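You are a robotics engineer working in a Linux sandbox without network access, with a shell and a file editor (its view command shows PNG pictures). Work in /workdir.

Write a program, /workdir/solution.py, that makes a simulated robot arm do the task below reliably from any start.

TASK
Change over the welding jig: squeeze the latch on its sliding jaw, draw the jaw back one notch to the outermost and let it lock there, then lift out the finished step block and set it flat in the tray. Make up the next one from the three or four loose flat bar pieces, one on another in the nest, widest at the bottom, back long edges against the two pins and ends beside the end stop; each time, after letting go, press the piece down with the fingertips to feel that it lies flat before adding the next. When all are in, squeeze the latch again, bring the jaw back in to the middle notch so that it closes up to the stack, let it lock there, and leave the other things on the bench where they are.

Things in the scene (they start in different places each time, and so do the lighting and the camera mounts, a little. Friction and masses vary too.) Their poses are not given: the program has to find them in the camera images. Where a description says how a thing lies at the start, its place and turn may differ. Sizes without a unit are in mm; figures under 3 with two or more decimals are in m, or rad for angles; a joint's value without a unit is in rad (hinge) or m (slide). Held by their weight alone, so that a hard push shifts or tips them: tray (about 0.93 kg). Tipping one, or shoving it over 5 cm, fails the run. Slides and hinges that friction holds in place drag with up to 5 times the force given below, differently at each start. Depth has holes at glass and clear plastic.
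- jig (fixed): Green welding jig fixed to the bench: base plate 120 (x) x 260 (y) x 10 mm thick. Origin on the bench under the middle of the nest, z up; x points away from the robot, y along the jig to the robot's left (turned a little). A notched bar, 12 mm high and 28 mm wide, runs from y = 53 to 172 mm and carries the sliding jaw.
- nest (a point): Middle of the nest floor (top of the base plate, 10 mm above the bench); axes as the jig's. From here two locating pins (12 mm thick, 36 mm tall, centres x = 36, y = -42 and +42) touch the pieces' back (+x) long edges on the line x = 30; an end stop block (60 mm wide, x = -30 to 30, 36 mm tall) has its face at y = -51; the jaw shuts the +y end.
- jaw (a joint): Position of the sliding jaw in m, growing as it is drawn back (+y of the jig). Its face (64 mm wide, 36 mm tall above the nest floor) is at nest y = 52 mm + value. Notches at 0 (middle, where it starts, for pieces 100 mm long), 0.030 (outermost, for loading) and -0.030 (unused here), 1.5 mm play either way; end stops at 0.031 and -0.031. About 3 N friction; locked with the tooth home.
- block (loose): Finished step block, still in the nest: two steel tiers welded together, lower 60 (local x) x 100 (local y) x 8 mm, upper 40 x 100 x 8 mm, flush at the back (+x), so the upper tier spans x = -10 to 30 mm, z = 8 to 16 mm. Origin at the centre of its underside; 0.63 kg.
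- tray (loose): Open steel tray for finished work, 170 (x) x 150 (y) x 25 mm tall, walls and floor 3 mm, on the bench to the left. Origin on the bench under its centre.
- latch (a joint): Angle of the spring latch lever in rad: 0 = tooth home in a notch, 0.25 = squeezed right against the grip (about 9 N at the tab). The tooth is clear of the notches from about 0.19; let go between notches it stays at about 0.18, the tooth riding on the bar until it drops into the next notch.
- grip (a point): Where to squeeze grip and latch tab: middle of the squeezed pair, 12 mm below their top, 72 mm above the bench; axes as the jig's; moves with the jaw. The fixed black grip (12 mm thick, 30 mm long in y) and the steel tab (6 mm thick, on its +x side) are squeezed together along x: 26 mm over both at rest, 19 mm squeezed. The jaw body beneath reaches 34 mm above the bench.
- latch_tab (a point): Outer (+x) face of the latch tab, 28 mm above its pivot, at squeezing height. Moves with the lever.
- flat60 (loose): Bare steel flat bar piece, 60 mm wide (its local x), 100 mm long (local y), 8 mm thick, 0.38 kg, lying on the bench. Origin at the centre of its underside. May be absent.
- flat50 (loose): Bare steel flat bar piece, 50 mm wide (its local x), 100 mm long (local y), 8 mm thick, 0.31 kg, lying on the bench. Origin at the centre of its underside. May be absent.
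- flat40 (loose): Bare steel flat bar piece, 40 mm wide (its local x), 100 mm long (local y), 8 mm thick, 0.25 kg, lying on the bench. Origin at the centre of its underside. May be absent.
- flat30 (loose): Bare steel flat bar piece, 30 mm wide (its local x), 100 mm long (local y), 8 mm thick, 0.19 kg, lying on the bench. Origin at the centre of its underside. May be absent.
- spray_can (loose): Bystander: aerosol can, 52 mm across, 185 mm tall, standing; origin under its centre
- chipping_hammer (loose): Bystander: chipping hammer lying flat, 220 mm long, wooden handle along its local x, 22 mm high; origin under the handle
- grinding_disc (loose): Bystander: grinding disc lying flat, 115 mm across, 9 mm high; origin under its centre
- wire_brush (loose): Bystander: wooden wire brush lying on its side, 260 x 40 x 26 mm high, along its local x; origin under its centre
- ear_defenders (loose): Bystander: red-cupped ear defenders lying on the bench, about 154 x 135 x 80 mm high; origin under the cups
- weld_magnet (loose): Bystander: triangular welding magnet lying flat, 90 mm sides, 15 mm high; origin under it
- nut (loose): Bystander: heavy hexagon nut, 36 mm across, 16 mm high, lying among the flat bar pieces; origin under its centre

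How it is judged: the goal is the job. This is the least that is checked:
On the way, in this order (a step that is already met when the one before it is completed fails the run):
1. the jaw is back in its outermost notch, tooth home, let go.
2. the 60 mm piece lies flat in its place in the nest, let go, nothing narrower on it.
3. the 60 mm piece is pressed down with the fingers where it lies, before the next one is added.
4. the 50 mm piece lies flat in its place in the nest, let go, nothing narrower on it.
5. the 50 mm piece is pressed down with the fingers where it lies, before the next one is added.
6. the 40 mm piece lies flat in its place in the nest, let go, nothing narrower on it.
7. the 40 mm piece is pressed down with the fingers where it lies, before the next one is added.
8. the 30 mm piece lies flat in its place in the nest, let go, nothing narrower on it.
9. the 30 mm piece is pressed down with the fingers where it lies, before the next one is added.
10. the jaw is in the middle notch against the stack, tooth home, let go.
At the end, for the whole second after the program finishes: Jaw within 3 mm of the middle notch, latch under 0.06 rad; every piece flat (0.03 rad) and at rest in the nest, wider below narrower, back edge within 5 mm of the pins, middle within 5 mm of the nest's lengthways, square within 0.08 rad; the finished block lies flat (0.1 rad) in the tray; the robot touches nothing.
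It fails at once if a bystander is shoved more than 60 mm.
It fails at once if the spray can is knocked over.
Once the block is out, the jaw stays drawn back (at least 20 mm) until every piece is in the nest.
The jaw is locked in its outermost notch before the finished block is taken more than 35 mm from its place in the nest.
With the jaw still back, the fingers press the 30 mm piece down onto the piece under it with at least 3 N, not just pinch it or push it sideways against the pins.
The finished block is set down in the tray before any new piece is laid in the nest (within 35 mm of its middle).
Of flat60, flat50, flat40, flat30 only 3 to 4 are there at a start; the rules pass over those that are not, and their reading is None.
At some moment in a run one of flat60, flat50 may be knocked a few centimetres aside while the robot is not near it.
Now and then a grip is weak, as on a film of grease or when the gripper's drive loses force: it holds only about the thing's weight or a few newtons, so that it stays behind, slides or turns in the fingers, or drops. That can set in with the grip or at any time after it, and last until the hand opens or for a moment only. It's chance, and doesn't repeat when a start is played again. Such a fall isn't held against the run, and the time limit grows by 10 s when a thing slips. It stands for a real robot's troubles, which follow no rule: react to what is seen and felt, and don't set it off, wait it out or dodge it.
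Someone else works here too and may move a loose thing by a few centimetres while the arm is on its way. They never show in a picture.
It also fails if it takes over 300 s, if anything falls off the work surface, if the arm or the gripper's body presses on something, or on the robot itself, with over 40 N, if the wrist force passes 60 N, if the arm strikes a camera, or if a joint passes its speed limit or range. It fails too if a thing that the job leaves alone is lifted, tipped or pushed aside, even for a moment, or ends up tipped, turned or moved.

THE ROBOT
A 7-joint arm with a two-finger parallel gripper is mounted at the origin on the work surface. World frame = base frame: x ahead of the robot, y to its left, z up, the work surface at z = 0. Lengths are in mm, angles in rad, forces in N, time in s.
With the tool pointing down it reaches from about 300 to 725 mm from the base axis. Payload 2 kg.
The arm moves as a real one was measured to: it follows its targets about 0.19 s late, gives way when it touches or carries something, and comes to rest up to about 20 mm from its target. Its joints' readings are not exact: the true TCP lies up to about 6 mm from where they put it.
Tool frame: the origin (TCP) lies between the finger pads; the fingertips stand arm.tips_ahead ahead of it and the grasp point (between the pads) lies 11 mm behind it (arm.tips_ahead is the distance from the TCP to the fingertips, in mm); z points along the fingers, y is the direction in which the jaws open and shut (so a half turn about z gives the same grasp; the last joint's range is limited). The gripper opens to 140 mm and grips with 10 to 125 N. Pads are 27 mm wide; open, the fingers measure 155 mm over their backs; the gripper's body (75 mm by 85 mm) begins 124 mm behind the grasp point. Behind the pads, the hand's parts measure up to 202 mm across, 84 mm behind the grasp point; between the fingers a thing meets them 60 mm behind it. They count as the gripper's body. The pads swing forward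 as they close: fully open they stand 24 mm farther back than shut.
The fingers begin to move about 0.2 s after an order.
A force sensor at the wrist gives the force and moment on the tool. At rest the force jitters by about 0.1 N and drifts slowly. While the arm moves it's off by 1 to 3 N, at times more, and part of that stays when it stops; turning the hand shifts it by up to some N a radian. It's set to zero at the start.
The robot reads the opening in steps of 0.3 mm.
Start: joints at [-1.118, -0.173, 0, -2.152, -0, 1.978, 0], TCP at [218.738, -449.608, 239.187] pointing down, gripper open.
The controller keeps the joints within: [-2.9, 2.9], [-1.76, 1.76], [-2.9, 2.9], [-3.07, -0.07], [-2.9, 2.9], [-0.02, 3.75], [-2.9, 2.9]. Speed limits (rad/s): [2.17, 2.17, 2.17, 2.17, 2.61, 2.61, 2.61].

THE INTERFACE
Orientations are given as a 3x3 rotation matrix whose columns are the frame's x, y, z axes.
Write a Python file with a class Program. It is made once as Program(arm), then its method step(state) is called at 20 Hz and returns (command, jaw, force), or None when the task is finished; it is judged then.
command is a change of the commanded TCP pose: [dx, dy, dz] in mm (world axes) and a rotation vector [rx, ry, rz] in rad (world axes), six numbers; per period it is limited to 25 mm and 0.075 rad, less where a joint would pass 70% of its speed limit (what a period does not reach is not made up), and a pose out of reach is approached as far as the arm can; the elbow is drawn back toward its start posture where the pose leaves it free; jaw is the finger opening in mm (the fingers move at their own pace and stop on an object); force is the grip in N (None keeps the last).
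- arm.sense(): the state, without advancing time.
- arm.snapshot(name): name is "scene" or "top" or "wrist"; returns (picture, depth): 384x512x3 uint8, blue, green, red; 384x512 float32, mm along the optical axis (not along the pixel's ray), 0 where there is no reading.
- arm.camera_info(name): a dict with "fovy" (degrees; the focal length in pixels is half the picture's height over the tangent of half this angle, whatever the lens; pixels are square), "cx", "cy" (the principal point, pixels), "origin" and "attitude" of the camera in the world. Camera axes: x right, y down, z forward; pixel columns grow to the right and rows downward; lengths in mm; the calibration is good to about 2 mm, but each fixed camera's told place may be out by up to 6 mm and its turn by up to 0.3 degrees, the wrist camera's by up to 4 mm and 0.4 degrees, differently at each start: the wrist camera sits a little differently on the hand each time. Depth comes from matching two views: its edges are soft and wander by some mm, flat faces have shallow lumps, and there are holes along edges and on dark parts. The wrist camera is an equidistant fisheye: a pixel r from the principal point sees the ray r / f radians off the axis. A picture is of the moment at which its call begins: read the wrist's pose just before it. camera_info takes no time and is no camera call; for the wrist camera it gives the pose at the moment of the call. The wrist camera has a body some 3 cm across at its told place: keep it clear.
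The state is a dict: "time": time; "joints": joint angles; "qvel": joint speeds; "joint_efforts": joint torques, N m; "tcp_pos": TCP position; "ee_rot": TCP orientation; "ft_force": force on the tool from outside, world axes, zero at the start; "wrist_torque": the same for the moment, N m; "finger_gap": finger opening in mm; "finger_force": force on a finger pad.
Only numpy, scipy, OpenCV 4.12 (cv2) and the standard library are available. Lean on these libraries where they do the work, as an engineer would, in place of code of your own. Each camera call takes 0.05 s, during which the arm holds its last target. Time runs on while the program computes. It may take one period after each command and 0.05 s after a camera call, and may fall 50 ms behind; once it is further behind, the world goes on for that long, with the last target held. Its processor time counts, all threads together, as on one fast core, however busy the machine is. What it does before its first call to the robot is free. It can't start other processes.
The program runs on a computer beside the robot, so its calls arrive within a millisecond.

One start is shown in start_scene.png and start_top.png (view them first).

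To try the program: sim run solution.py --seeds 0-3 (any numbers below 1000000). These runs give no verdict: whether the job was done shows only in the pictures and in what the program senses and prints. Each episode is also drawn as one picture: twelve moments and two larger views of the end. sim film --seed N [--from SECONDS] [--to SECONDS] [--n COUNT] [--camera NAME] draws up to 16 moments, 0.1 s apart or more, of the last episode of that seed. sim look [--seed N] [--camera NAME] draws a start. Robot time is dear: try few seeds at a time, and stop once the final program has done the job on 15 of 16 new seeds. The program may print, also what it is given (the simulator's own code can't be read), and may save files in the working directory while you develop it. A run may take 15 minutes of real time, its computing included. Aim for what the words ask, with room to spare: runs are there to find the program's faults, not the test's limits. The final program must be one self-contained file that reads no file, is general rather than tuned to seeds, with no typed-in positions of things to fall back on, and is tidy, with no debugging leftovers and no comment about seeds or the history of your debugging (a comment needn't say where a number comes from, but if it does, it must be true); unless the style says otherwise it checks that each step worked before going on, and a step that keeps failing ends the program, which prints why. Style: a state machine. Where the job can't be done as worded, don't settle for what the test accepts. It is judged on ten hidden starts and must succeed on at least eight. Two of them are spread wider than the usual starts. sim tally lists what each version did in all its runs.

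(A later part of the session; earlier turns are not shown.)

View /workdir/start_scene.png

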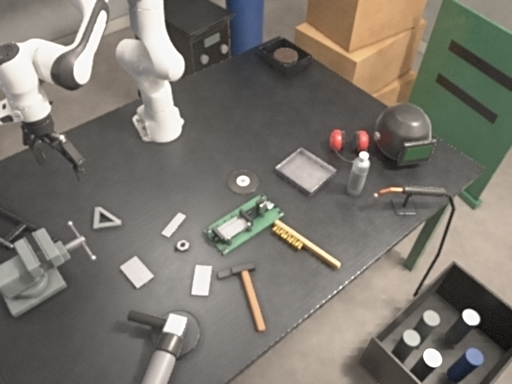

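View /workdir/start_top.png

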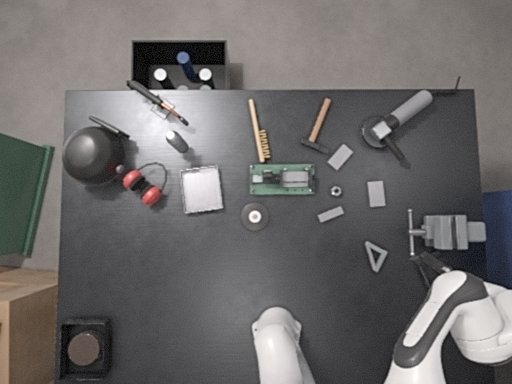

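```bash
cd /workdir; cat > dev/probe1.py <<'E'
import numpy as np, pickle, os, cv2
from scipy.spatial.transform import Rotation as Ro
def Rz(y): c,s=np.cos(y),np.sin(y); return np.array([[c,s,0],[s,-c,0],[0,0,-1.]])
class Program:
    def __init__(s, arm):
        s.arm=arm; s.log=[]; s.shots=[]; s.g=s.run(); s.jaw=140; s.p=None; s.tag=''
    def step(s, st):
        s.st=st
        if s.p is None: s.p=st['tcp_pos'].copy(); s.R=st['ee_rot'].copy()
        p0,R0=s.p.copy(),s.R.copy()
        try: next(s.g)
        except StopIteration:
            pickle.dump((s.log,s.shots),open('/workdir/data/p1.pkl','wb')); return None
        s.log.append(dict(st,cmd=s.p.copy(),cR=s.R.copy(),jaw=s.jaw,tag=s.tag,tips=s.arm.tips_ahead))
        return np.r_[s.p-p0,Ro.from_matrix(s.R@R0.T).as_rotvec()],s.jaw,40
    def shot(s,n,name='wrist'):
        s.shots.append((n,s.arm.sense(),s.arm.camera_info(name))+tuple(s.arm.snapshot(name)))
    def wait(s,t):
        for _ in range(int(t*20)): yield
    def mv(s,p,yaw,T):
        p0,R0=s.p.copy(),s.R.copy(); rv=Ro.from_matrix(Rz(yaw)@R0.T).as_rotvec(); n=int(T*20)
        for i in range(1,n+1):
            t=i/n; a=t*t*(3-2*t)
            s.p=p0+a*(np.array(p)-p0); s.R=Ro.from_rotvec(rv*a).as_matrix()@R0; yield
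    def run(s):
        s.shot('top','top'); _,_,ci,im,dp=s.shots[-1]
        fo=192/np.tan(np.radians(ci['fovy'])/2); v,u=np.mgrid[:384,:512]
        P=np.dstack([(u-ci['cx'])/fo*dp,(v-ci['cy'])/fo*dp,dp])@ci['attitude'].T+ci['origin']
        f=im.astype(float); m=(f[...,1]-np.maximum(f[...,0],f[...,2])>12)&(abs(P[...,2]-10)<15)&(dp>0)&(abs(P[...,1])<400)
        c,wh,a=cv2.minAreaRect(P[m][:,:2].astype(np.float32)); print(c,wh,a); c=np.array(c)
        Y=-np.pi/2
        yield from s.mv([*c,200],Y,3); yield from s.wait(1.5); s.shot('a')
        yield from s.mv([c[0],c[1]-50,120],Y,1.2); yield from s.wait(1.); s.shot('b')
        s.jaw=0; yield from s.wait(2); s.shot('b0')
        s.jaw=70; yield from s.wait(1.5); s.shot('b70')
        yield from s.mv([c[0],c[1]+20,120],Y,1.2); yield from s.wait(1.); s.shot('c')
        yield from s.mv([c[0],c[1]+20,120],0,2); yield from s.wait(1.); s.shot('d')
        yield from s.mv([c[0],c[1]+60,120],-Y,2); yield from s.wait(1.); s.shot('e')
        yield from s.mv([c[0],c[1]-30,120],-Y,1.2); yield from s.wait(1.); s.shot('f')
        yield from s.mv([400,-80,120],0,2)
        yield from s.mv([400,-80,50],0,1);yield from s.wait(1.)
        s.tag='creep'
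        for ax in (0,1):
          for sg in (1,-1):
            for i in range(40): s.p=s.p+np.eye(3)[ax]*0.4*sg; yield
            yield from s.wait(.5)
        for gap in (0,40,70,100):
            s.jaw=gap; s.tag='w'; yield from s.wait(1.5); f0=s.st['ft_force'].copy(); s.tag='touch%d'%gap
            s.shot('g%d'%gap)
            while s.st['ft_force'][2]-f0[2]<12 and s.p[2]>-50: s.p=s.p-[0,0,0.75]; yield
            yield from s.wait(.6)
            yield from s.mv(s.p+[0,0,35],0,1.5)
E
sim run dev/probe1.py --seeds 0; ls pics
cat > dev/v1.py <<'E'
import pickle,cv2,numpy as np
log,shots=pickle.load(open('data/p1.pkl','rb'))
np.set_printoptions(precision=1,suppress=True,linewidth=200)
from scipy.spatial.transform import Rotation as Ro
for i,l in enumerate(log):
    if i%5==0: print('%.2f'%l['time'],l['tag'],l['cmd'],l['tcp_pos']-l['cmd'],1000*Ro.from_matrix(l['ee_rot']@l['cR'].T).as_rotvec(),l['ft_force'],'%.1f %.1f'%(l['finger_gap'],l['finger_force']),l['tips'])
ims=[cv2.resize(s[3],None,fx=1.3,fy=1.3,interpolation=cv2.INTER_CUBIC) for s in shots[1:10]]
cv2.imwrite('pics/a.png',np.vstack([np.hstack(ims[i:i+3]) for i in (0,3,6)]))
E
python3 dev/v1.py; python3 -c "import matplotlib"
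```

View /workdir/pics/a.png

```text
seed 0: ran (61.8 s)
  peaks (forces smoothed over 0.04 s; joint_speed as a share of its limit): {'wrist_N': 15.05, 'joint_speed': 0.44}
  printed:
    (606.2879028320312, 118.12022399902344) (219.34506225585938, 111.420166015625) 87.28457641601562
seed 0 drawn, picture: /workdir/pics/film_7_0.png
1 run
a.png
b.png
c.png
film_7_0.png
look_1.png
0.00  [ 218.4 -447.9  237.8] [-0.3 -0.5  0. ] [0.  0.  0.4] [0. 0. 0.] 139.9 0.0 8.0
0.30  [ 229.  -432.5  236.7] [-10.8 -15.5   0.8] [ 0.6  0.3 13.1] [-0.4 -0.3  0.2] 139.9 0.0 8.0
0.55  [ 252.5 -398.2  234.5] [-24.5 -38.5  -1.2] [ 7.6  7.6 33.4] [-0.7 -0.6 -0.9] 139.9 0.0 8.0
0.80  [ 286.2 -349.   231.2] [-31.7 -53.3  -0.7] [11.3 16.2 49.9] [-0.7 -0.4 -0.6] 139.9 0.0 8.0
1.05  [ 327.5 -288.7  227.1] [-37.  -61.2   1.9] [12.5 18.6 61.5] [-0.  -0.3  0.3] 139.9 0.0 8.0
1.30  [ 373.6 -221.4  222.7] [-42.3 -64.8   3.2] [12.8 22.7 68.9] [-1.  -0.5 -0.3] 139.9 0.0 8.0
1.55  [ 421.9 -150.9  218. ] [-46.3 -66.2   3.9] [ 7.1 24.9 72.4] [0.5 0.3 0. ] 139.9 0.0 8.0
1.80  [469.7 -81.3 213.3] [-53.1 -65.8   3.9] [-10.9  21.3  70.8] [-0.3  0.5 -0.5] 139.9 0.0 8.0
2.05  [514.2 -16.3 209. ] [-55.  -60.6   4.3] [-15.1  12.2  63.6] [1.9 0.2 0.1] 139.9 0.0 8.0
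2.30  [552.7  40.  205.2] [-51.8 -53.1   4.5] [-10.2   8.9  54.5] [1.  0.7 0.5] 139.9 0.0 8.0
2.55  [582.7  83.7 202.3] [-42.7 -43.6   3.6] [-10.2   4.2  45.1] [ 1.  -0.2 -0.1] 139.9 0.0 8.0
2.80  [601.3 110.9 200.5] [-26.9 -25.8   0.8] [-2.2 -8.3 33.8] [ 2.   0.1 -1. ] 139.9 0.0 8.0
3.05  [606.3 118.1 200. ] [-11.4  -6.   -2.6] [ 6.  -8.1 17.4] [ 1.5 -0.4  0.3] 139.9 0.0 8.0
3.30  [606.3 118.1 200. ] [-4.1 -0.2 -4.2] [ 7.1 -4.6  9.9] [ 1.3 -0.5 -0.2] 139.9 0.0 8.0
3.55  [606.3 118.1 200. ] [-2.1 -3.2 -4.1] [-1.  -5.7  6.1] [ 1.2 -0.5 -0.3] 139.9 0.0 8.0
3.80  [606.3 118.1 200. ] [-1.1 -4.6 -4.8] [-8.7 -6.6  5.2] [ 1.2 -0.4 -0.1] 139.9 0.0 8.0
4.05  [606.3 118.1 200. ] [-0.3 -5.9 -5.3] [-15.   -7.3   3.7] [ 1.1 -0.3 -0.2] 139.9 0.0 8.0
4.30  [606.3 118.1 200. ] [ 0.1 -5.9 -5.8] [-16.2  -6.9  -0.2] [ 1.2 -0.4 -0. ] 139.9 0.0 8.0
4.55  [606.3 117.9 199.6] [ 0.4 -5.5 -5.8] [-16.6  -6.4  -4.2] [ 1.3 -0.3 -0.2] 139.9 0.0 8.0
4.85  [606.3 110.3 187.5] [0.6 1.6 5.7] [-17.5  -5.5  -8.1] [ 1.2 -0.4 -0.2] 139.9 0.0 8.0
5.10  [606.3  96.2 165. ] [-2.6  6.8 22.1] [-21.3   6.7  -9.2] [ 0.6 -0.1 -0.2] 139.9 0.0 8.0
5.35  [606.3  81.1 140.7] [-5.1  6.7 24.2] [-22.6  17.9  -9.6] [ 1.4 -0.4  0.5] 139.9 0.0 8.0
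5.60  [606.3  70.3 123.4] [-5.4  2.3 15.8] [-21.6  21.1  -9.6] [ 1.2 -0.5 -0.1] 139.9 0.0 8.0
5.85  [606.3  68.1 120. ] [-5.9 -5.6  2.5] [-20.8  22.5  -9.6] [ 1.4 -0.8 -0.7] 139.9 0.0 8.0
6.10  [606.3  68.1 120. ] [-6.  -6.9 -0.6] [-20.4  22.1  -9.1] [ 1.4 -0.3 -0.1] 139.9 0.0 8.0
6.35  [606.3  68.1 120. ] [-5.9 -5.8 -0.8] [-20.4  21.8  -8.3] [ 1.3 -0.4 -0.1] 139.9 0.0 8.0
6.60  [606.3  68.1 120. ] [-5.9 -5.9 -1. ] [-20.3  21.9  -8.4] [ 1.3 -0.5 -0.1] 139.9 0.0 8.0
6.90  [606.3  68.1 120. ] [-5.9 -6.  -1.2] [-20.3  22.   -8.4] [ 1.2 -0.5  0. ] 139.9 0.0 8.0
7.15  [606.3  68.1 120. ] [-5.8 -5.9 -1.2] [-20.3  22.   -8.4] [ 1.3 -0.4 -0.3] 117.7 0.0 8.0
7.40  [606.3  68.1 120. ] [-5.8 -6.  -1.4] [-20.3  22.1  -8.4] [ 1.3 -0.4 -0.2] 55.2 0.0 8.0
7.65  [606.3  68.1 120. ] [-5.9 -5.9 -1.5] [-20.3  22.3  -8.4] [ 1.3 -0.5 -0.1] 0.3 0.0 8.0
7.90  [606.3  68.1 120. ] [-5.8 -5.9 -1.5] [-20.3  22.3  -8.4] [ 1.3 -0.4 -0.1] 0.0 0.0 8.0
8.15  [606.3  68.1 120. ] [-5.9 -5.9 -1.6] [-20.3  22.3  -8.4] [ 1.3 -0.4 -0.1] 0.0 0.0 8.0
8.40  [606.3  68.1 120. ] [-5.8 -5.9 -1.6] [-20.3  22.4  -8.4] [ 1.4 -0.5 -0.1] 0.0 0.0 8.0
8.65  [606.3  68.1 120. ] [-5.8 -5.9 -1.7] [-20.3  22.4  -8.4] [ 1.4 -0.5 -0.2] 0.0 0.0 8.0
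8.95  [606.3  68.1 120. ] [-5.8 -5.9 -1.7] [-20.3  22.5  -8.4] [ 1.3 -0.4 -0.1] 0.0 0.0 8.0
9.20  [606.3  68.1 120. ] [-5.8 -5.9 -1.7] [-20.3  22.5  -8.4] [ 1.4 -0.5 -0.1] 22.4 0.0 8.0
9.45  [606.3  68.1 120. ] [-5.8 -5.9 -1.8] [-20.3  22.5  -8.4] [ 1.4 -0.4 -0.2] 70.0 0.0 8.0
9.70  [606.3  68.1 120. ] [-5.8 -5.9 -1.8] [-20.4  22.5  -8.4] [ 1.3 -0.5 -0. ] 70.0 0.0 8.0
9.95  [606.3  68.1 120. ] [-5.8 -5.9 -1.8] [-20.4  22.5  -8.4] [ 1.3 -0.5 -0. ] 70.0 0.0 8.0
10.20  [606.3  68.1 120. ] [-5.8 -5.9 -1.8] [-20.4  22.5  -8.4] [ 1.3 -0.5 -0. ] 70.0 0.0 8.0
10.50  [606.3  69.5 120. ] [-5.8 -7.3 -1.8] [-20.4  22.6  -8.4] [ 1.4 -0.5  0. ] 70.0 0.0 8.0
10.75  [606.3  82.5 120. ] [ -6.  -18.5  -1.8] [-19.8  22.5  -6.1] [ 1.3 -1.2  0.2] 70.0 0.0 8.0
11.00  [606.3 103.1 120. ] [ -7.3 -27.   -1.8] [-18.   22.1   8.8] [ 1.5 -1.  -0.4] 70.0 0.0 8.0
11.25  [606.3 123.7 120. ] [ -9.7 -27.6  -1.5] [-18.5  20.5  13.1] [ 1.2 -0.4 -0.1] 70.0 0.0 8.0
11.50  [606.3 136.7 120. ] [-10.3 -20.4  -0.1] [-17.7  15.9  13.3] [ 1.2 -0.5 -1. ] 70.0 0.0 8.0
11.75  [606.3 138.1 120. ] [-9.7 -9.7 -0.5] [-16.9  13.8  13. ] [ 1.4 -0.6 -0. ] 70.0 0.0 8.0
12.00  [606.3 138.1 120. ] [-9.1 -8.3 -0.9] [-16.8  13.7  12.9] [ 1.4 -0.8 -0.2] 70.0 0.0 8.0
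12.25  [606.3 138.1 120. ] [-8.9 -8.3 -0.8] [-16.7  13.4  12.8] [ 1.4 -0.5 -0.1] 70.0 0.0 8.0
12.50  [606.3 138.1 120. ] [-8.9 -8.3 -0.8] [-16.8  13.4  12.8] [ 1.4 -0.5 -0. ] 70.0 0.0 8.0
12.80  [606.3 138.1 120. ] [-9.  -8.2 -0.8] [-16.9  13.2 -12.2] [ 1.3 -0.5 -0.1] 70.0 0.0 8.0
13.05  [606.3 138.1 120. ] [-9.1 -7.4 -0.8] [ -17.7   12.1 -130.6] [ 1.3 -0.7 -0.1] 70.0 0.0 8.0
13.30  [606.3 138.1 120. ] [-9.2 -7.3 -0.8] [ -18.3   11.3 -223.9] [ 1.3 -0.4 -0.4] 70.0 0.0 8.0
13.55  [606.3 138.1 120. ] [-9.5 -5.6 -0.8] [ -17.5   11.1 -279. ] [0.  0.4 0. ] 70.0 0.0 8.0
13.80  [606.3 138.1 120. ] [-10.   -3.3  -0.6] [ -12.4   12.7 -298.5] [-1.  -0.7  0.5] 70.0 0.0 8.0
14.05  [606.3 138.1 120. ] [-10.   -2.6  -0.3] [  -6.4   14.5 -282.6] [-1.7  0.2  0. ] 70.0 0.0 8.0
14.30  [606.3 138.1 120. ] [-10.   -2.3  -0.1] [  -3.7   15.  -229.1] [-2.1 -0.2  0.1] 70.0 0.0 8.0
14.55  [606.3 138.1 120. ] [-9.9 -2.1  0.1] [  -1.9   15.1 -139.1] [-2.5 -0.8 -0.2] 70.0 0.0 8.0
14.80  [606.3 138.1 120. ] [-9.9 -2.2  0.2] [ -0.9  15.2 -40.2] [-2.9 -1.1  0.2] 70.0 0.0 8.0
15.05  [606.3 138.1 120. ] [-9.9 -2.2  0.2] [ -0.7  15.2 -18.4] [-3.  -1.3  0.1] 70.0 0.0 8.0
15.30  [606.3 138.1 120. ] [-9.9 -2.2  0.2] [ -0.7  15.2 -15. ] [-2.9 -1.2 -0. ] 70.0 0.0 8.0
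15.55  [606.3 138.1 120. ] [-9.8 -3.   0.1] [ -1.2  15.1 -14.3] [-3.1 -1.4 -0.1] 70.0 0.0 8.0
15.85  [606.3 138.8 120. ] [-9.6 -4.7 -0. ] [ -4.   14.7 -38.6] [-2.9 -1.   0. ] 70.0 0.0 8.0
16.10  [606.3 142.3 120. ] [-9.8 -7.4 -0.1] [  -5.7   14.4 -138.4] [-2.7 -1.2  0. ] 70.0 0.0 8.0
16.35  [606.3 148.  120. ] [-10.  -10.7   0.2] [  -6.1   13.5 -227. ] [-3.2 -2.1  0.1] 70.0 0.0 8.0
16.60  [606.3 155.1 120. ] [ -9.7 -12.4   0.3] [  -4.2   12.7 -282.7] [-3.8 -2.7  0. ] 70.0 0.0 8.0
16.85  [606.3 162.6 120. ] [-10.   -9.8   0.1] [   0.5   13.1 -301.2] [-3.3 -3.4  0.5] 70.0 0.0 8.0
17.10  [606.3 169.5 120. ] [-9.7 -7.5 -0.1] [   2.3   11.8 -282.8] [-3.  -3.8  0.7] 70.0 0.0 8.0
17.35  [606.3 174.9 120. ] [-9.1 -6.  -0.4] [   4.    10.5 -229. ] [-3.2 -4.8 -0.5] 70.0 0.0 8.0
17.60  [606.3 177.8 120. ] [-8.4 -3.8 -0.6] [   5.9    9.3 -139.2] [-2.8 -4.8 -0.7] 70.0 0.0 8.0
17.85  [606.3 178.1 120. ] [-7.7 -2.3 -0.8] [  7.6   8.6 -41.1] [-2.3 -5.2 -0.1] 70.0 0.0 8.0
18.10  [606.3 178.1 120. ] [-7.5 -2.2 -0.7] [  7.8   8.4 -19.1] [-2.4 -5.6  0.1] 70.0 0.0 8.0
18.35  [606.3 178.1 120. ] [-7.3 -2.6 -0.8] [  6.7   8.  -15.4] [-2.3 -5.5  0.1] 70.0 0.0 8.0
18.60  [606.3 178.1 120. ] [-7.  -3.5 -1. ] [  2.8   7.  -13.8] [-2.6 -5.3  0.2] 70.0 0.0 8.0
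18.90  [606.3 174.3 120. ] [-6.6 -0.5 -1.1] [ -1.5   5.8 -12.3] [-2.4 -5.3  0. ] 70.0 0.0 8.0
19.15  [606.3 154.8 120. ] [-5.2 13.8 -1.4] [ -5.3   5.2 -10.5] [-2.8 -5.1  0.2] 70.0 0.0 8.0
19.40  [606.3 127.5 120. ] [-0.5 22.  -2. ] [-11.6   4.9  -9. ] [-2.4 -5.3 -0.7] 70.0 0.0 8.0
19.65  [606.3 102.2 120. ] [ 2.5 20.9 -4.6] [-14.   11.   -8.8] [-2.2 -4.7  0.1] 70.0 0.0 8.0
19.90  [606.3  88.6 120. ] [ 2.4  8.5 -5.4] [-14.3  16.6  -9.6] [-3.1 -5.9  0. ] 70.0 0.0 8.0
20.15  [606.3  88.1 120. ] [ 1.2 -3.3 -4.4] [-13.7  18.1  -9.4] [-2.3 -5.9  0.2] 70.0 0.0 8.0
20.40  [606.3  88.1 120. ] [ 0.4 -3.4 -4.3] [-13.   18.7  -8.8] [-2.4 -5.3  0.1] 70.0 0.0 8.0
20.65  [606.3  88.1 120. ] [ 0.3 -3.3 -4.5] [-12.4  19.1  -8.6] [-2.2 -5.3 -0. ] 70.0 0.0 8.0
20.90  [606.3  88.1 120. ] [ 0.3 -3.1 -4.5] [-11.8  19.1  -8.5] [-2.2 -5.3  0. ] 70.0 0.0 8.0
21.20  [600.5  83.4 120. ] [ 6.   1.5 -4.5] [-10.8  19.6  35. ] [-2.1 -5.1  0.2] 70.0 0.0 8.0
21.45  [579.7  66.4 120. ] [21.3 12.6 -5.4] [ -6.4  23.8 155.5] [-2.1 -5.   0.1] 70.0 0.0 8.0
21.70  [548.2  40.8 120. ] [34.5 20.  -5.9] [ -6.7  26.5 240.3] [-2.8 -4.9  0.1] 70.0 0.0 8.0
21.95  [510.9  10.4 120. ] [41.2 24.5 -5.1] [ -8.3  28.8 287.7] [-2.5 -3.5  0.4] 70.0 0.0 8.0
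22.20  [472.6 -20.8 120. ] [41.4 25.9 -4.2] [ -2.8  30.3 296.3] [-3.5 -3.2 -0.6] 70.0 0.0 8.0
22.45  [438.2 -48.9 120. ] [36.3 24.6 -3.6] [  8.1  29.7 266.8] [-3.7 -2.   0.1] 70.0 0.0 8.0
22.70  [412.5 -69.8 120. ] [26.3 20.4 -3. ] [ 16.6  27.6 203. ] [-3.7 -1.6  0.8] 70.0 0.0 8.0
22.95  [400.4 -79.7 120. ] [11.8 11.1 -2.3] [ 17.8  25.3 105.5] [-4.2 -1.   0.1] 70.0 0.0 8.0
23.20  [400.  -80.  112.7] [-0.6  2.9  5.6] [18.8 21.2 20.9] [-3.8 -1.1  0.3] 70.0 0.0 8.0
23.45  [400.  -80.   90.2] [-2.2  2.7 22.5] [17.5 12.6  8.8] [-3.2 -1.   0.8] 70.0 0.0 8.0
23.70  [400.  -80.   65.1] [-4.   2.5 27.9] [14.   6.8  7.5] [-4.  -0.9  0.5] 70.0 0.0 8.0
23.95  [400.  -80.   50.5] [-5.   1.5 16.6] [ 9.4 10.1  6.9] [-2.2 -1.3 -0.2] 70.0 0.0 8.0
24.20  [400. -80.  50.] [-5.2  0.6  1.8] [ 6.6 15.5  7. ] [-2.9 -1.  -0.1] 70.0 0.0 8.0
24.45  [400. -80.  50.] [-4.9  0.3  0.5] [ 5.4 15.6  7. ] [-3.  -1.2  0.3] 70.0 0.0 8.0
24.70  [400. -80.  50.] [-4.9  0.1  0.5] [ 4.5 15.5  7.1] [-3.1 -1.   0.2] 70.0 0.0 8.0
24.95  [400. -80.  50.] [-4.9 -0.1  0.6] [ 3.8 15.6  7.2] [-3.  -1.1  0.2] 70.0 0.0 8.0
25.20 creep [401.6 -80.   50. ] [-6.5 -0.3  0.6] [ 3.1 15.6  7.3] [-3.  -1.1  0.2] 70.0 0.0 8.0
25.45 creep [403.6 -80.   50. ] [-8.1 -0.2  0.7] [ 2.2 14.5  8. ] [-3.  -1.   0.2] 70.0 0.0 8.0
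25.70 creep [405.6 -80.   50. ] [-9.5 -0.1  0.8] [ 1.3 13.2  8.9] [-3.1 -1.1  0.3] 70.0 0.0 8.0
25.95 creep [407.6 -80.   50. ] [-10.8  -0.1   1.1] [ 0.4 12.   9.8] [-3.  -1.   0.3] 70.0 0.0 8.0
26.20 creep [409.6 -80.   50. ] [-10.9  -0.3   1.4] [-0.5 11.  10.6] [-3.2 -1.2 -0.1] 70.0 0.0 8.0
26.45 creep [411.6 -80.   50. ] [-10.9  -0.6   1.3] [-1.3 11.  11.5] [-3.2 -1.2  0. ] 70.0 0.0 8.0
26.70 creep [413.6 -80.   50. ] [-10.8  -0.8   1.3] [-2.  10.7 12.3] [-3.3 -1.  -0.1] 70.0 0.0 8.0
26.95 creep [415.6 -80.   50. ] [-10.7  -1.1   1.3] [-2.7 10.4 13.2] [-3.2 -1.2 -0. ] 70.0 0.0 8.0
27.20 creep [416. -80.  50.] [-9.1 -1.3  1.2] [-3.3 10.1 14. ] [-3.2 -1.2  0.1] 70.0 0.0 8.0
27.45 creep [416. -80.  50.] [-8.6 -1.4  1. ] [-3.6 10.5 14.2] [-3.1 -1.1 -0. ] 70.0 0.0 8.0
27.70 creep [414.4 -80.   50. ] [-7.  -1.5  1. ] [-3.8 10.6 14.1] [-3.1 -1.1 -0. ] 70.0 0.0 8.0
27.95 creep [412.4 -80.   50. ] [-5.  -1.8  1. ] [-3.9 10.6 13.5] [-3.1 -1.1  0.1] 70.0 0.0 8.0
28.20 creep [410.4 -80.   50. ] [-3.1 -2.1  1. ] [-4.  10.7 12.7] [-3.2 -1.  -0.1] 70.0 0.0 8.0
28.45 creep [408.4 -80.   50. ] [-1.2 -2.5  1. ] [-4.1 10.7 11.9] [-3.1 -1.   0.1] 70.0 0.0 8.0
28.70 creep [406.4 -80.   50. ] [-0.3 -2.6  0.3] [-3.9 12.4 11.1] [-2.8 -1.   0.2] 70.0 0.0 8.0
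28.95 creep [404.4 -80.   50. ] [-0.1 -2.6 -0.8] [-3.3 15.4 10.4] [-2.9 -0.8  0.2] 70.0 0.0 8.0
29.20 creep [402.4 -80.   50. ] [ 0.1 -2.6 -1.9] [-2.8 18.2  9.6] [-2.9 -1.3  0.1] 70.0 0.0 8.0
29.45 creep [400.4 -80.   50. ] [ 0.3 -2.6 -2.9] [-2.3 21.   8.8] [-2.9 -1.   0.2] 70.0 0.0 8.0
29.70 creep [400. -80.  50.] [-1.2 -2.6 -3.3] [-2.  22.2  8. ] [-2.7 -1.1 -0.3] 70.0 0.0 8.0
29.95 creep [400. -80.  50.] [-1.7 -2.5 -2.9] [-2.2 21.6  7.8] [-2.9 -1.  -0. ] 70.0 0.0 8.0
30.20 creep [400.  -78.4  50. ] [-1.7 -4.1 -2.9] [-2.3 21.5  8.1] [-2.9 -1.1 -0. ] 70.0 0.0 8.0
30.45 creep [400.  -76.4  50. ] [-1.8 -4.9 -3. ] [-2.6 21.9 11. ] [-2.8 -1.2 -0. ] 70.0 0.0 8.0
30.70 creep [400.  -74.4  50. ] [-1.9 -5.2 -3. ] [-2.4 22.  13.9] [-3.  -1.1  0.1] 70.0 0.0 8.0
30.95 creep [400.  -72.4  50. ] [-2.  -5.6 -3. ] [-2.4 22.  15. ] [-3.  -1.2  0.4] 70.0 0.0 8.0
31.20 creep [400.  -70.4  50. ] [-2.1 -6.  -2.9] [-2.7 22.1 14.8] [-2.9 -1.2  0.2] 70.0 0.0 8.0
31.45 creep [400.  -68.4  50. ] [-2.1 -6.5 -2.9] [-3.  22.2 14.4] [-3.  -1.3  0.3] 70.0 0.0 8.0
31.70 creep [400.  -66.4  50. ] [-2.2 -7.  -2.9] [-3.3 22.3 14. ] [-2.9 -1.1  0.1] 70.0 0.0 8.0
31.95 creep [400.  -64.4  50. ] [-2.4 -7.6 -2.9] [-3.7 22.4 13.6] [-3.1 -1.1  0.1] 70.0 0.0 8.0
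32.20 creep [400. -64.  50.] [-2.5 -6.7 -2.9] [-4.  22.5 13.2] [-2.9 -1.2  0.1] 70.0 0.0 8.0
32.45 creep [400. -64.  50.] [-2.5 -6.4 -2.9] [-4.2 22.4 12.9] [-2.9 -1.2  0.1] 70.0 0.0 8.0
32.70 creep [400.  -65.6  50. ] [-2.5 -4.8 -2.9] [-4.1 22.4 12.8] [-2.9 -1.2  0.2] 70.0 0.0 8.0
32.95 creep [400.  -67.6  50. ] [-2.5 -2.8 -2.9] [-4.2 22.4 12.8] [-2.8 -1.2  0.2] 70.0 0.0 8.0
33.20 creep [400.  -69.6  50. ] [-2.5 -0.8 -2.9] [-4.2 22.4 12.8] [-2.9 -1.3  0.2] 70.0 0.0 8.0
33.45 creep [400.  -71.6  50. ] [-2.5  1.1 -2.9] [-4.1 22.4 12.8] [-3.  -1.   0.2] 70.0 0.0 8.0
33.70 creep [400.  -73.6  50. ] [-2.7  2.2 -2.9] [-3.7 22.4 10.1] [-2.8 -1.   0.2] 70.0 0.0 8.0
33.95 creep [400.  -75.6  50. ] [-3.   2.6 -2.9] [-3.3 22.3  5.9] [-2.9 -1.1  0.4] 70.0 0.0 8.0
34.20 creep [400.  -77.6  50. ] [-3.2  3.  -2.9] [-3.  22.2  1.7] [-2.8 -1.   0. ] 70.0 0.0 8.0
34.45 creep [400.  -79.6  50. ] [-3.4  3.4 -2.8] [-2.7 21.9 -2.5] [-2.9 -1.   0.1] 70.0 0.0 8.0
34.70 creep [400. -80.  50.] [-3.7  2.3 -2.8] [-2.5 21.6 -6. ] [-2.9 -1.   0.3] 70.0 0.0 8.0
34.95 creep [400. -80.  50.] [-3.7  1.8 -2.8] [-2.5 21.5 -6.6] [-2.8 -0.9  0.2] 70.0 0.0 8.0
35.20 w [400. -80.  50.] [-3.7  1.8 -2.8] [-2.5 21.5 -6.7] [-2.9 -0.9  0.2] 70.0 0.0 8.0
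35.45 w [400. -80.  50.] [-3.7  1.7 -2.8] [-2.5 21.5 -6.7] [-2.9 -0.9  0.3] 22.7 0.0 8.0
35.70 w [400. -80.  50.] [-3.8  1.6 -2.8] [-2.5 21.5 -6.8] [-2.9 -1.   0.2] 0.0 0.0 8.0
35.95 w [400. -80.  50.] [-3.8  1.5 -2.8] [-2.5 21.4 -6.8] [-2.9 -0.9  0.3] 0.0 0.0 8.0
36.20 w [400. -80.  50.] [-3.8  1.4 -2.8] [-2.5 21.5 -6.8] [-2.9 -1.1  0.3] 0.0 0.0 8.0
36.45 w [400. -80.  50.] [-3.8  1.4 -2.8] [-2.5 21.5 -6.9] [-2.9 -1.   0.2] 0.0 0.0 8.0
36.75 touch0 [400. -80.  47.] [-3.7  1.3  0.2] [-2.5 21.2 -6.9] [-3.  -1.   0.2] 0.0 0.0 8.0
37.00 touch0 [400.  -80.   43.2] [-2.9  1.1  4. ] [-3.1 18.3 -6.9] [-2.7 -0.9  0.4] 0.0 0.0 8.0
37.25 touch0 [400.  -80.   39.5] [-3.5  1.2  6.1] [-3.5 15.5 -6.8] [-3.  -1.2  0.3] 0.0 0.0 8.0
37.50 touch0 [400.  -80.   35.8] [-3.9  1.2  6.7] [-3.6 14.5 -6.8] [-2.8 -1.4  0.2] 0.0 0.0 8.0
37.75 touch0 [400. -80.  32.] [-3.9  1.2  6.5] [-3.5 14.6 -6.8] [-2.9 -1.2  0.3] 0.0 0.0 8.0
38.00 touch0 [400.  -80.   28.2] [-3.9  1.2  6.5] [-3.5 14.7 -6.7] [-2.8 -0.8  0.1] 0.0 0.0 8.0
38.25 touch0 [400.  -80.   24.5] [-3.8  1.1  6.5] [-3.5 14.7 -6.7] [-3.1 -1.3  0.3] 0.0 0.0 8.0
38.50 touch0 [400.  -80.   20.8] [-3.8  1.1  6.5] [-3.4 14.6 -6.7] [-2.9 -1.1  0.3] 0.0 0.0 8.0
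38.75 touch0 [400. -80.  17.] [-3.8  1.   6.6] [-3.4 14.6 -6.7] [-2.7 -0.8  0.1] 0.0 0.0 8.0
39.00 touch0 [400.  -80.   13.2] [-3.7  1.   6.6] [-3.3 14.6 -6.7] [-2.9 -0.9  0.3] 0.0 0.0 8.0
39.25 touch0 [400.  -80.    9.5] [-3.7  1.   6.6] [-3.3 14.6 -6.6] [-3.2 -0.8  0.2] 0.0 0.0 8.0
39.50 touch0 [400.  -80.    5.8] [-3.6  1.   6.6] [-3.3 14.6 -6.6] [-3.2 -0.9  0.2] 0.0 0.0 8.0
39.75 touch0 [400. -80.   2.] [-3.6  1.   6.7] [-3.2 14.6 -6.6] [-3.2 -1.1  1.1] 0.0 0.6 8.0
40.00 touch0 [400.  -80.   -1.8] [-3.6  0.9 10.3] [-3.3 14.4 -6.3] [-5.6 -0.1  7.6] 0.0 3.6 8.0
40.25 touch0 [400.  -80.   -5.5] [-3.6  0.9 14. ] [-3.3 14.2 -6.2] [-6.8 -0.  11. ] 0.0 5.4 8.0
40.50 touch0 [400.  -80.   -6.2] [-3.6  0.9 14.7] [-3.3 14.  -6.1] [-8.   0.1 14.3] 0.0 7.0 8.0
40.75 touch0 [400.  -80.   -6.2] [-3.6  0.9 14.7] [-3.3 14.  -6.1] [-7.9  0.1 14.3] 0.0 7.0 8.0
41.00 touch0 [400.  -80.   -5.8] [-3.6  0.9 14.3] [-3.3 14.  -6.1] [-8.   0.2 14.3] 0.0 7.0 8.0
41.25 touch0 [400.  -80.   -1.4] [-3.6  0.9  9.9] [-3.3 14.  -6.1] [-7.9  0.2 14.3] 0.0 7.0 8.0
41.50 touch0 [400.  -80.    6.1] [-3.5  0.9  2.5] [-3.4 13.8 -6.1] [-7.1  0.  10.2] 0.0 5.0 8.0
41.75 touch0 [400.  -80.   14.7] [-3.5  0.9 -6.1] [-3.4 13.6 -6.1] [-5.8 -0.1  4.3] 0.0 2.0 8.0
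42.00 touch0 [400.  -80.   22.6] [ -2.4   0.6 -12.6] [-4.  10.3 -6.4] [-2.8 -1.  -0.2] 0.0 0.0 8.0
42.25 touch0 [400.  -80.   27.8] [  2.   -0.4 -11.2] [-6.6 -3.7 -6.8] [-2.3 -1.2  0.2] 0.0 0.0 8.0
42.50 w [400.  -80.   28.8] [ 2.6 -0.5 -6.6] [-7.2 -6.9 -6.8] [-3.1 -1.3  0. ] 0.0 0.0 8.0
42.75 w [400.  -80.   28.8] [ 2.7 -0.5 -5.1] [-7.4 -7.6 -6.9] [-3.1 -1.  -0.2] 22.4 0.0 8.0
43.00 w [400.  -80.   28.8] [ 2.6 -0.5 -5.1] [-7.3 -7.4 -6.9] [-2.9 -1.1 -0. ] 40.1 0.0 8.0
43.25 w [400.  -80.   28.8] [ 2.6 -0.5 -5.1] [-7.3 -7.3 -6.9] [-2.9 -1.  -0.1] 40.1 0.0 8.0
43.50 w [400.  -80.   28.8] [ 2.6 -0.5 -5.1] [-7.3 -7.4 -6.9] [-2.9 -1.  -0.1] 40.1 0.0 8.0
43.75 w [400.  -80.   28.8] [ 2.6 -0.5 -5.1] [-7.3 -7.4 -6.9] [-3.  -1.  -0.1] 40.1 0.0 8.0
44.05 touch40 [400.  -80.   27.2] [ 2.6 -0.5 -3.6] [-7.3 -7.4 -6.9] [-2.9 -1.  -0.1] 40.1 0.0 8.0
44.30 touch40 [400.  -80.   23.5] [ 2.6 -0.5  0.1] [-7.3 -7.4 -6.9] [-3. -1. -0.] 40.1 0.0 8.0
44.55 touch40 [400.  -80.   19.8] [ 2.4 -0.5  3.8] [-7.3 -7.1 -6.9] [-2.8 -1.1 -0.1] 40.1 0.0 8.0
44.80 touch40 [400. -80.  16.] [ 0.5 -0.1  5.7] [-6.4 -2.4 -6.9] [-3.  -1.   0.1] 40.1 0.0 8.0
45.05 touch40 [400.  -80.   12.2] [-2.2  0.4  6. ] [-4.8  5.9 -6.9] [-2.8 -1.4  0.3] 40.1 0.0 8.0
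45.30 touch40 [400.  -80.    8.5] [-4.4  0.8  6.3] [-3.5 13.2 -6.8] [-3.2 -0.9 -0. ] 40.1 0.0 8.0
45.55 touch40 [400.  -80.    4.8] [-4.5  0.8  6.6] [-3.3 14.  -6.8] [-3.2 -1.3  0.1] 40.1 0.0 8.0
45.80 touch40 [400.  -80.    1.8] [-4.3  0.8  5.8] [-3.3 14.2 -6.7] [-7.  -0.5 15.3] 40.1 8.6 8.0
46.05 touch40 [400.  -80.    1.8] [-4.3  0.8  5.9] [-3.3 14.  -6.6] [-6.1 -0.2  7.9] 40.1 3.9 8.0
46.30 touch40 [400.  -80.    1.8] [-4.3  0.8  5.9] [-3.3 14.  -6.6] [-6.1 -0.1  7.9] 40.1 3.9 8.0
46.55 touch40 [400.  -80.    3.5] [-4.3  0.8  4.2] [-3.3 14.  -6.6] [-6.  -0.1  8. ] 40.1 3.8 8.0
46.80 touch40 [400.  -80.    9.3] [-4.2  0.8 -1.6] [-3.3 13.9 -6.6] [-5.8 -0.2  6.2] 40.1 3.0 8.0
47.05 touch40 [400.  -80.   17.5] [-4.1  0.8 -9.7] [-3.3 13.6 -6.5] [-3.  -1.   0.1] 40.1 0.0 8.0
47.30 touch40 [400.  -80.   26.1] [ -1.1   0.2 -14.5] [-5.1  4.3 -6.6] [-2.9 -0.9 -0. ] 40.1 0.0 8.0
47.55 touch40 [400.  -80.   33.1] [  1.6  -0.4 -13.4] [-6.9 -5.3 -6.8] [-2.9 -0.9 -0.4] 40.1 0.0 8.0
47.80 touch40 [400.  -80.   36.6] [ 1.5 -0.4 -9.5] [-7.3 -7.  -6.9] [-3.  -1.1 -0.1] 40.1 0.0 8.0
48.05 w [400.  -80.   36.8] [ 1.4 -0.4 -5.8] [-7.5 -8.1 -7. ] [-2.8 -0.9  0. ] 40.1 0.0 8.0
48.30 w [400.  -80.   36.8] [ 1.3 -0.4 -5.6] [-7.5 -8.  -7. ] [-2.9 -1.1 -0. ] 70.0 0.0 8.0
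48.55 w [400.  -80.   36.8] [ 1.3 -0.4 -5.6] [-7.4 -7.9 -7. ] [-3.  -1.  -0.1] 70.0 0.0 8.0
48.80 w [400.  -80.   36.8] [ 1.3 -0.4 -5.6] [-7.4 -7.8 -7. ] [-2.9 -1.  -0.1] 70.0 0.0 8.0
49.05 w [400.  -80.   36.8] [ 1.3 -0.4 -5.6] [-7.4 -7.9 -7. ] [-2.9 -1.  -0.2] 70.0 0.0 8.0
49.30 w [400.  -80.   36.8] [ 1.3 -0.4 -5.6] [-7.5 -7.9 -7. ] [-2.9 -1.1  0. ] 70.0 0.0 8.0
49.60 touch70 [400.  -80.   33.8] [ 1.3 -0.4 -2.6] [-7.4 -7.8 -7. ] [-2.9 -1.  -0.1] 70.0 0.0 8.0
49.85 touch70 [400. -80.  30.] [ 1.3 -0.4  1.2] [-7.4 -7.8 -7. ] [-2.9 -1.  -0.1] 70.0 0.0 8.0
50.10 touch70 [400.  -80.   26.2] [ 1.1 -0.3  4.7] [-7.3 -7.2 -7. ] [-2.6 -0.9  0. ] 70.0 0.0 8.0
50.35 touch70 [400.  -80.   22.5] [-1.   0.1  5.6] [-6.1 -0.5 -7. ] [-2.8 -1.   0.3] 70.0 0.0 8.0
50.60 touch70 [400.  -80.   18.8] [-3.6  0.6  5.8] [-4.5  8.2 -6.9] [-2.9 -0.8  0.3] 70.0 0.0 8.0
50.85 touch70 [400. -80.  15.] [-5.1  0.8  6.3] [-3.5 13.4 -6.9] [-3.2 -0.8  0.3] 70.0 0.0 8.0
51.10 touch70 [400.  -80.   11.2] [-4.9  0.8  6.5] [-3.4 13.9 -6.8] [-3.1 -1.1  0. ] 70.0 0.0 8.0
51.35 touch70 [400.  -80.    7.5] [-4.7  0.8  6.4] [-3.3 14.1 -6.8] [-2.9 -0.9  0.2] 70.0 0.0 8.0
51.60 touch70 [400.  -80.    3.8] [-4.5  0.8  6.5] [-3.3 14.2 -6.7] [-2.9 -0.8  0.1] 70.0 0.0 8.0
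51.85 touch70 [400. -80.   0.] [-4.3  0.8  6.6] [-3.2 14.3 -6.6] [-3.1 -1.3  0.3] 70.0 0.0 8.0
52.10 touch70 [400.  -80.   -3.8] [-4.1  0.7  8. ] [-3.2 14.1 -6.5] [-5.8 -0.3  8.2] 70.0 4.1 8.0
52.35 touch70 [400.  -80.   -7.5] [-4.2  0.7 11.7] [-3.2 14.1 -6.5] [-6.  -0.4  7.7] 70.0 3.9 8.0
52.60 touch70 [400.  -80.  -11.2] [-4.2  0.7 15.4] [-3.3 13.8 -6.5] [-7.4 -0.1 11.8] 70.0 5.9 8.0
52.85 touch70 [400.  -80.  -11.2] [-4.2  0.7 15.4] [-3.3 13.7 -6.5] [-8.1 -0.  14.2] 70.0 7.1 8.0
53.10 touch70 [400.  -80.  -11.2] [-4.2  0.7 15.4] [-3.3 13.7 -6.5] [-8.3  0.  14.3] 70.0 7.1 8.0
53.35 touch70 [400.  -80.  -10.3] [-4.2  0.7 14.4] [-3.3 13.7 -6.5] [-8.1  0.1 14.2] 70.0 7.1 8.0
53.60 touch70 [400.  -80.   -5.1] [-4.2  0.7  9.2] [-3.3 13.7 -6.5] [-8.1 -0.  14.2] 70.0 7.1 8.0
53.85 touch70 [400.  -80.    2.8] [-4.1  0.7  1.4] [-3.3 13.5 -6.5] [-7.  -0.2  9.5] 70.0 4.8 8.0
54.10 touch70 [400.  -80.   11.4] [-4.   0.7 -7.1] [-3.4 13.2 -6.4] [-5.7 -0.4  3.3] 70.0 1.7 8.0
54.35 touch70 [400.  -80.   18.9] [ -2.5   0.4 -12.7] [-4.2  8.6 -6.2] [-3.  -0.8 -0.2] 70.0 0.0 8.0
54.60 touch70 [400.  -80.   23.3] [  1.7  -0.4 -10.5] [-6.7 -4.7 -6.3] [-3.  -1.4  0.1] 70.0 0.0 8.0
54.85 w [400.  -80.   23.8] [ 2.3 -0.5 -6. ] [-7.2 -7.4 -6.4] [-3.1 -1.2  0. ] 70.0 0.0 8.0
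55.10 w [400.  -80.   23.8] [ 2.3 -0.5 -5.2] [-7.3 -7.6 -6.4] [-3.  -0.9 -0.2] 99.8 0.0 8.0
55.35 w [400.  -80.   23.8] [ 2.3 -0.5 -5.2] [-7.3 -7.5 -6.4] [-3.1 -0.9 -0.2] 100.1 0.0 8.0
55.60 w [400.  -80.   23.8] [ 2.3 -0.5 -5.2] [-7.3 -7.5 -6.4] [-3.1 -0.9 -0.2] 100.1 0.0 8.0
55.85 w [400.  -80.   23.8] [ 2.3 -0.5 -5.2] [-7.3 -7.5 -6.4] [-3.1 -0.9 -0.1] 100.1 0.0 8.0
56.10 w [400.  -80.   23.8] [ 2.3 -0.5 -5.2] [-7.3 -7.5 -6.4] [-3.1 -0.8 -0.1] 100.1 0.0 8.0
56.40 touch100 [400.  -80.   21.5] [ 2.3 -0.5 -3. ] [-7.3 -7.5 -6.4] [-3.1 -1.  -0.2] 100.1 0.0 8.0
56.65 touch100 [400.  -80.   17.8] [ 2.3 -0.5  0.8] [-7.3 -7.5 -6.4] [-3.1 -0.9 -0.1] 100.1 0.0 8.0
56.90 touch100 [400. -80.  14.] [ 2.1 -0.5  4.4] [-7.2 -7.1 -6.4] [-2.9 -1.   0.1] 100.1 0.0 8.0
57.15 touch100 [400.  -80.   10.2] [ 0.1 -0.1  5.8] [-6.2 -1.5 -6.4] [-2.9 -0.8  0.1] 100.1 0.0 8.0
57.40 touch100 [400.  -80.    6.5] [-2.7  0.4  6. ] [-4.5  7.3 -6.3] [-2.9 -1.   0. ] 100.1 0.0 8.0
57.65 touch100 [400.  -80.    2.8] [-4.6  0.8  6.4] [-3.4 13.5 -6.3] [-3.1 -1.1  0.2] 100.1 0.0 8.0
57.90 touch100 [400. -80.  -1.] [-4.6  0.8  6.6] [-3.3 14.  -6.3] [-2.8 -1.2  0.1] 100.1 0.0 8.0
58.15 touch100 [400.  -80.   -4.8] [-4.5  0.8  6.6] [-3.2 14.1 -6.2] [-3.1 -0.8  0.6] 100.1 0.0 8.0
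58.40 touch100 [400.  -80.   -7.8] [-4.4  0.8  5.9] [-3.2 14.1 -6.1] [-7.8 -0.  17.2] 100.1 9.4 8.0
58.65 touch100 [400.  -80.   -7.8] [-4.3  0.8  6. ] [-3.2 13.9 -6.1] [-5.9 -0.1  7.5] 100.1 3.6 8.0
58.90 touch100 [400.  -80.   -7.8] [-4.3  0.8  6. ] [-3.2 13.9 -6.1] [-5.9 -0.   7.5] 100.1 3.6 8.0
59.15 touch100 [400. -80.  -6.] [-4.3  0.8  4.3] [-3.2 13.9 -6.1] [-5.9 -0.1  7.5] 100.1 3.6 8.0
59.40 touch100 [400.  -80.   -0.2] [-4.3  0.8 -1.6] [-3.2 13.9 -6.1] [-5.6 -0.1  6.4] 100.1 3.1 8.0
59.65 touch100 [400. -80.   8.] [-4.2  0.7 -9.7] [-3.3 13.6 -6. ] [-2.8 -0.9  0.2] 100.1 0.0 8.0
59.90 touch100 [400.  -80.   16.6] [ -1.1   0.1 -14.4] [-5.   4.3 -6.1] [-2.6 -0.9 -0.3] 100.1 0.0 8.0
60.15 touch100 [400.  -80.   23.6] [  1.8  -0.4 -13.3] [-6.8 -5.3 -6.2] [-2.5 -0.9 -0.1] 100.1 0.0 8.0
60.40 touch100 [400.  -80.   27.1] [ 1.8 -0.5 -9.3] [-7.2 -6.9 -6.3] [-3.1 -0.9 -0.1] 100.1 0.0 8.0
Traceback (most recent call last):
  File "<string>", line 1, in <module>
    import matplotlib
ModuleNotFoundError: No module named 'matplotlib'
```

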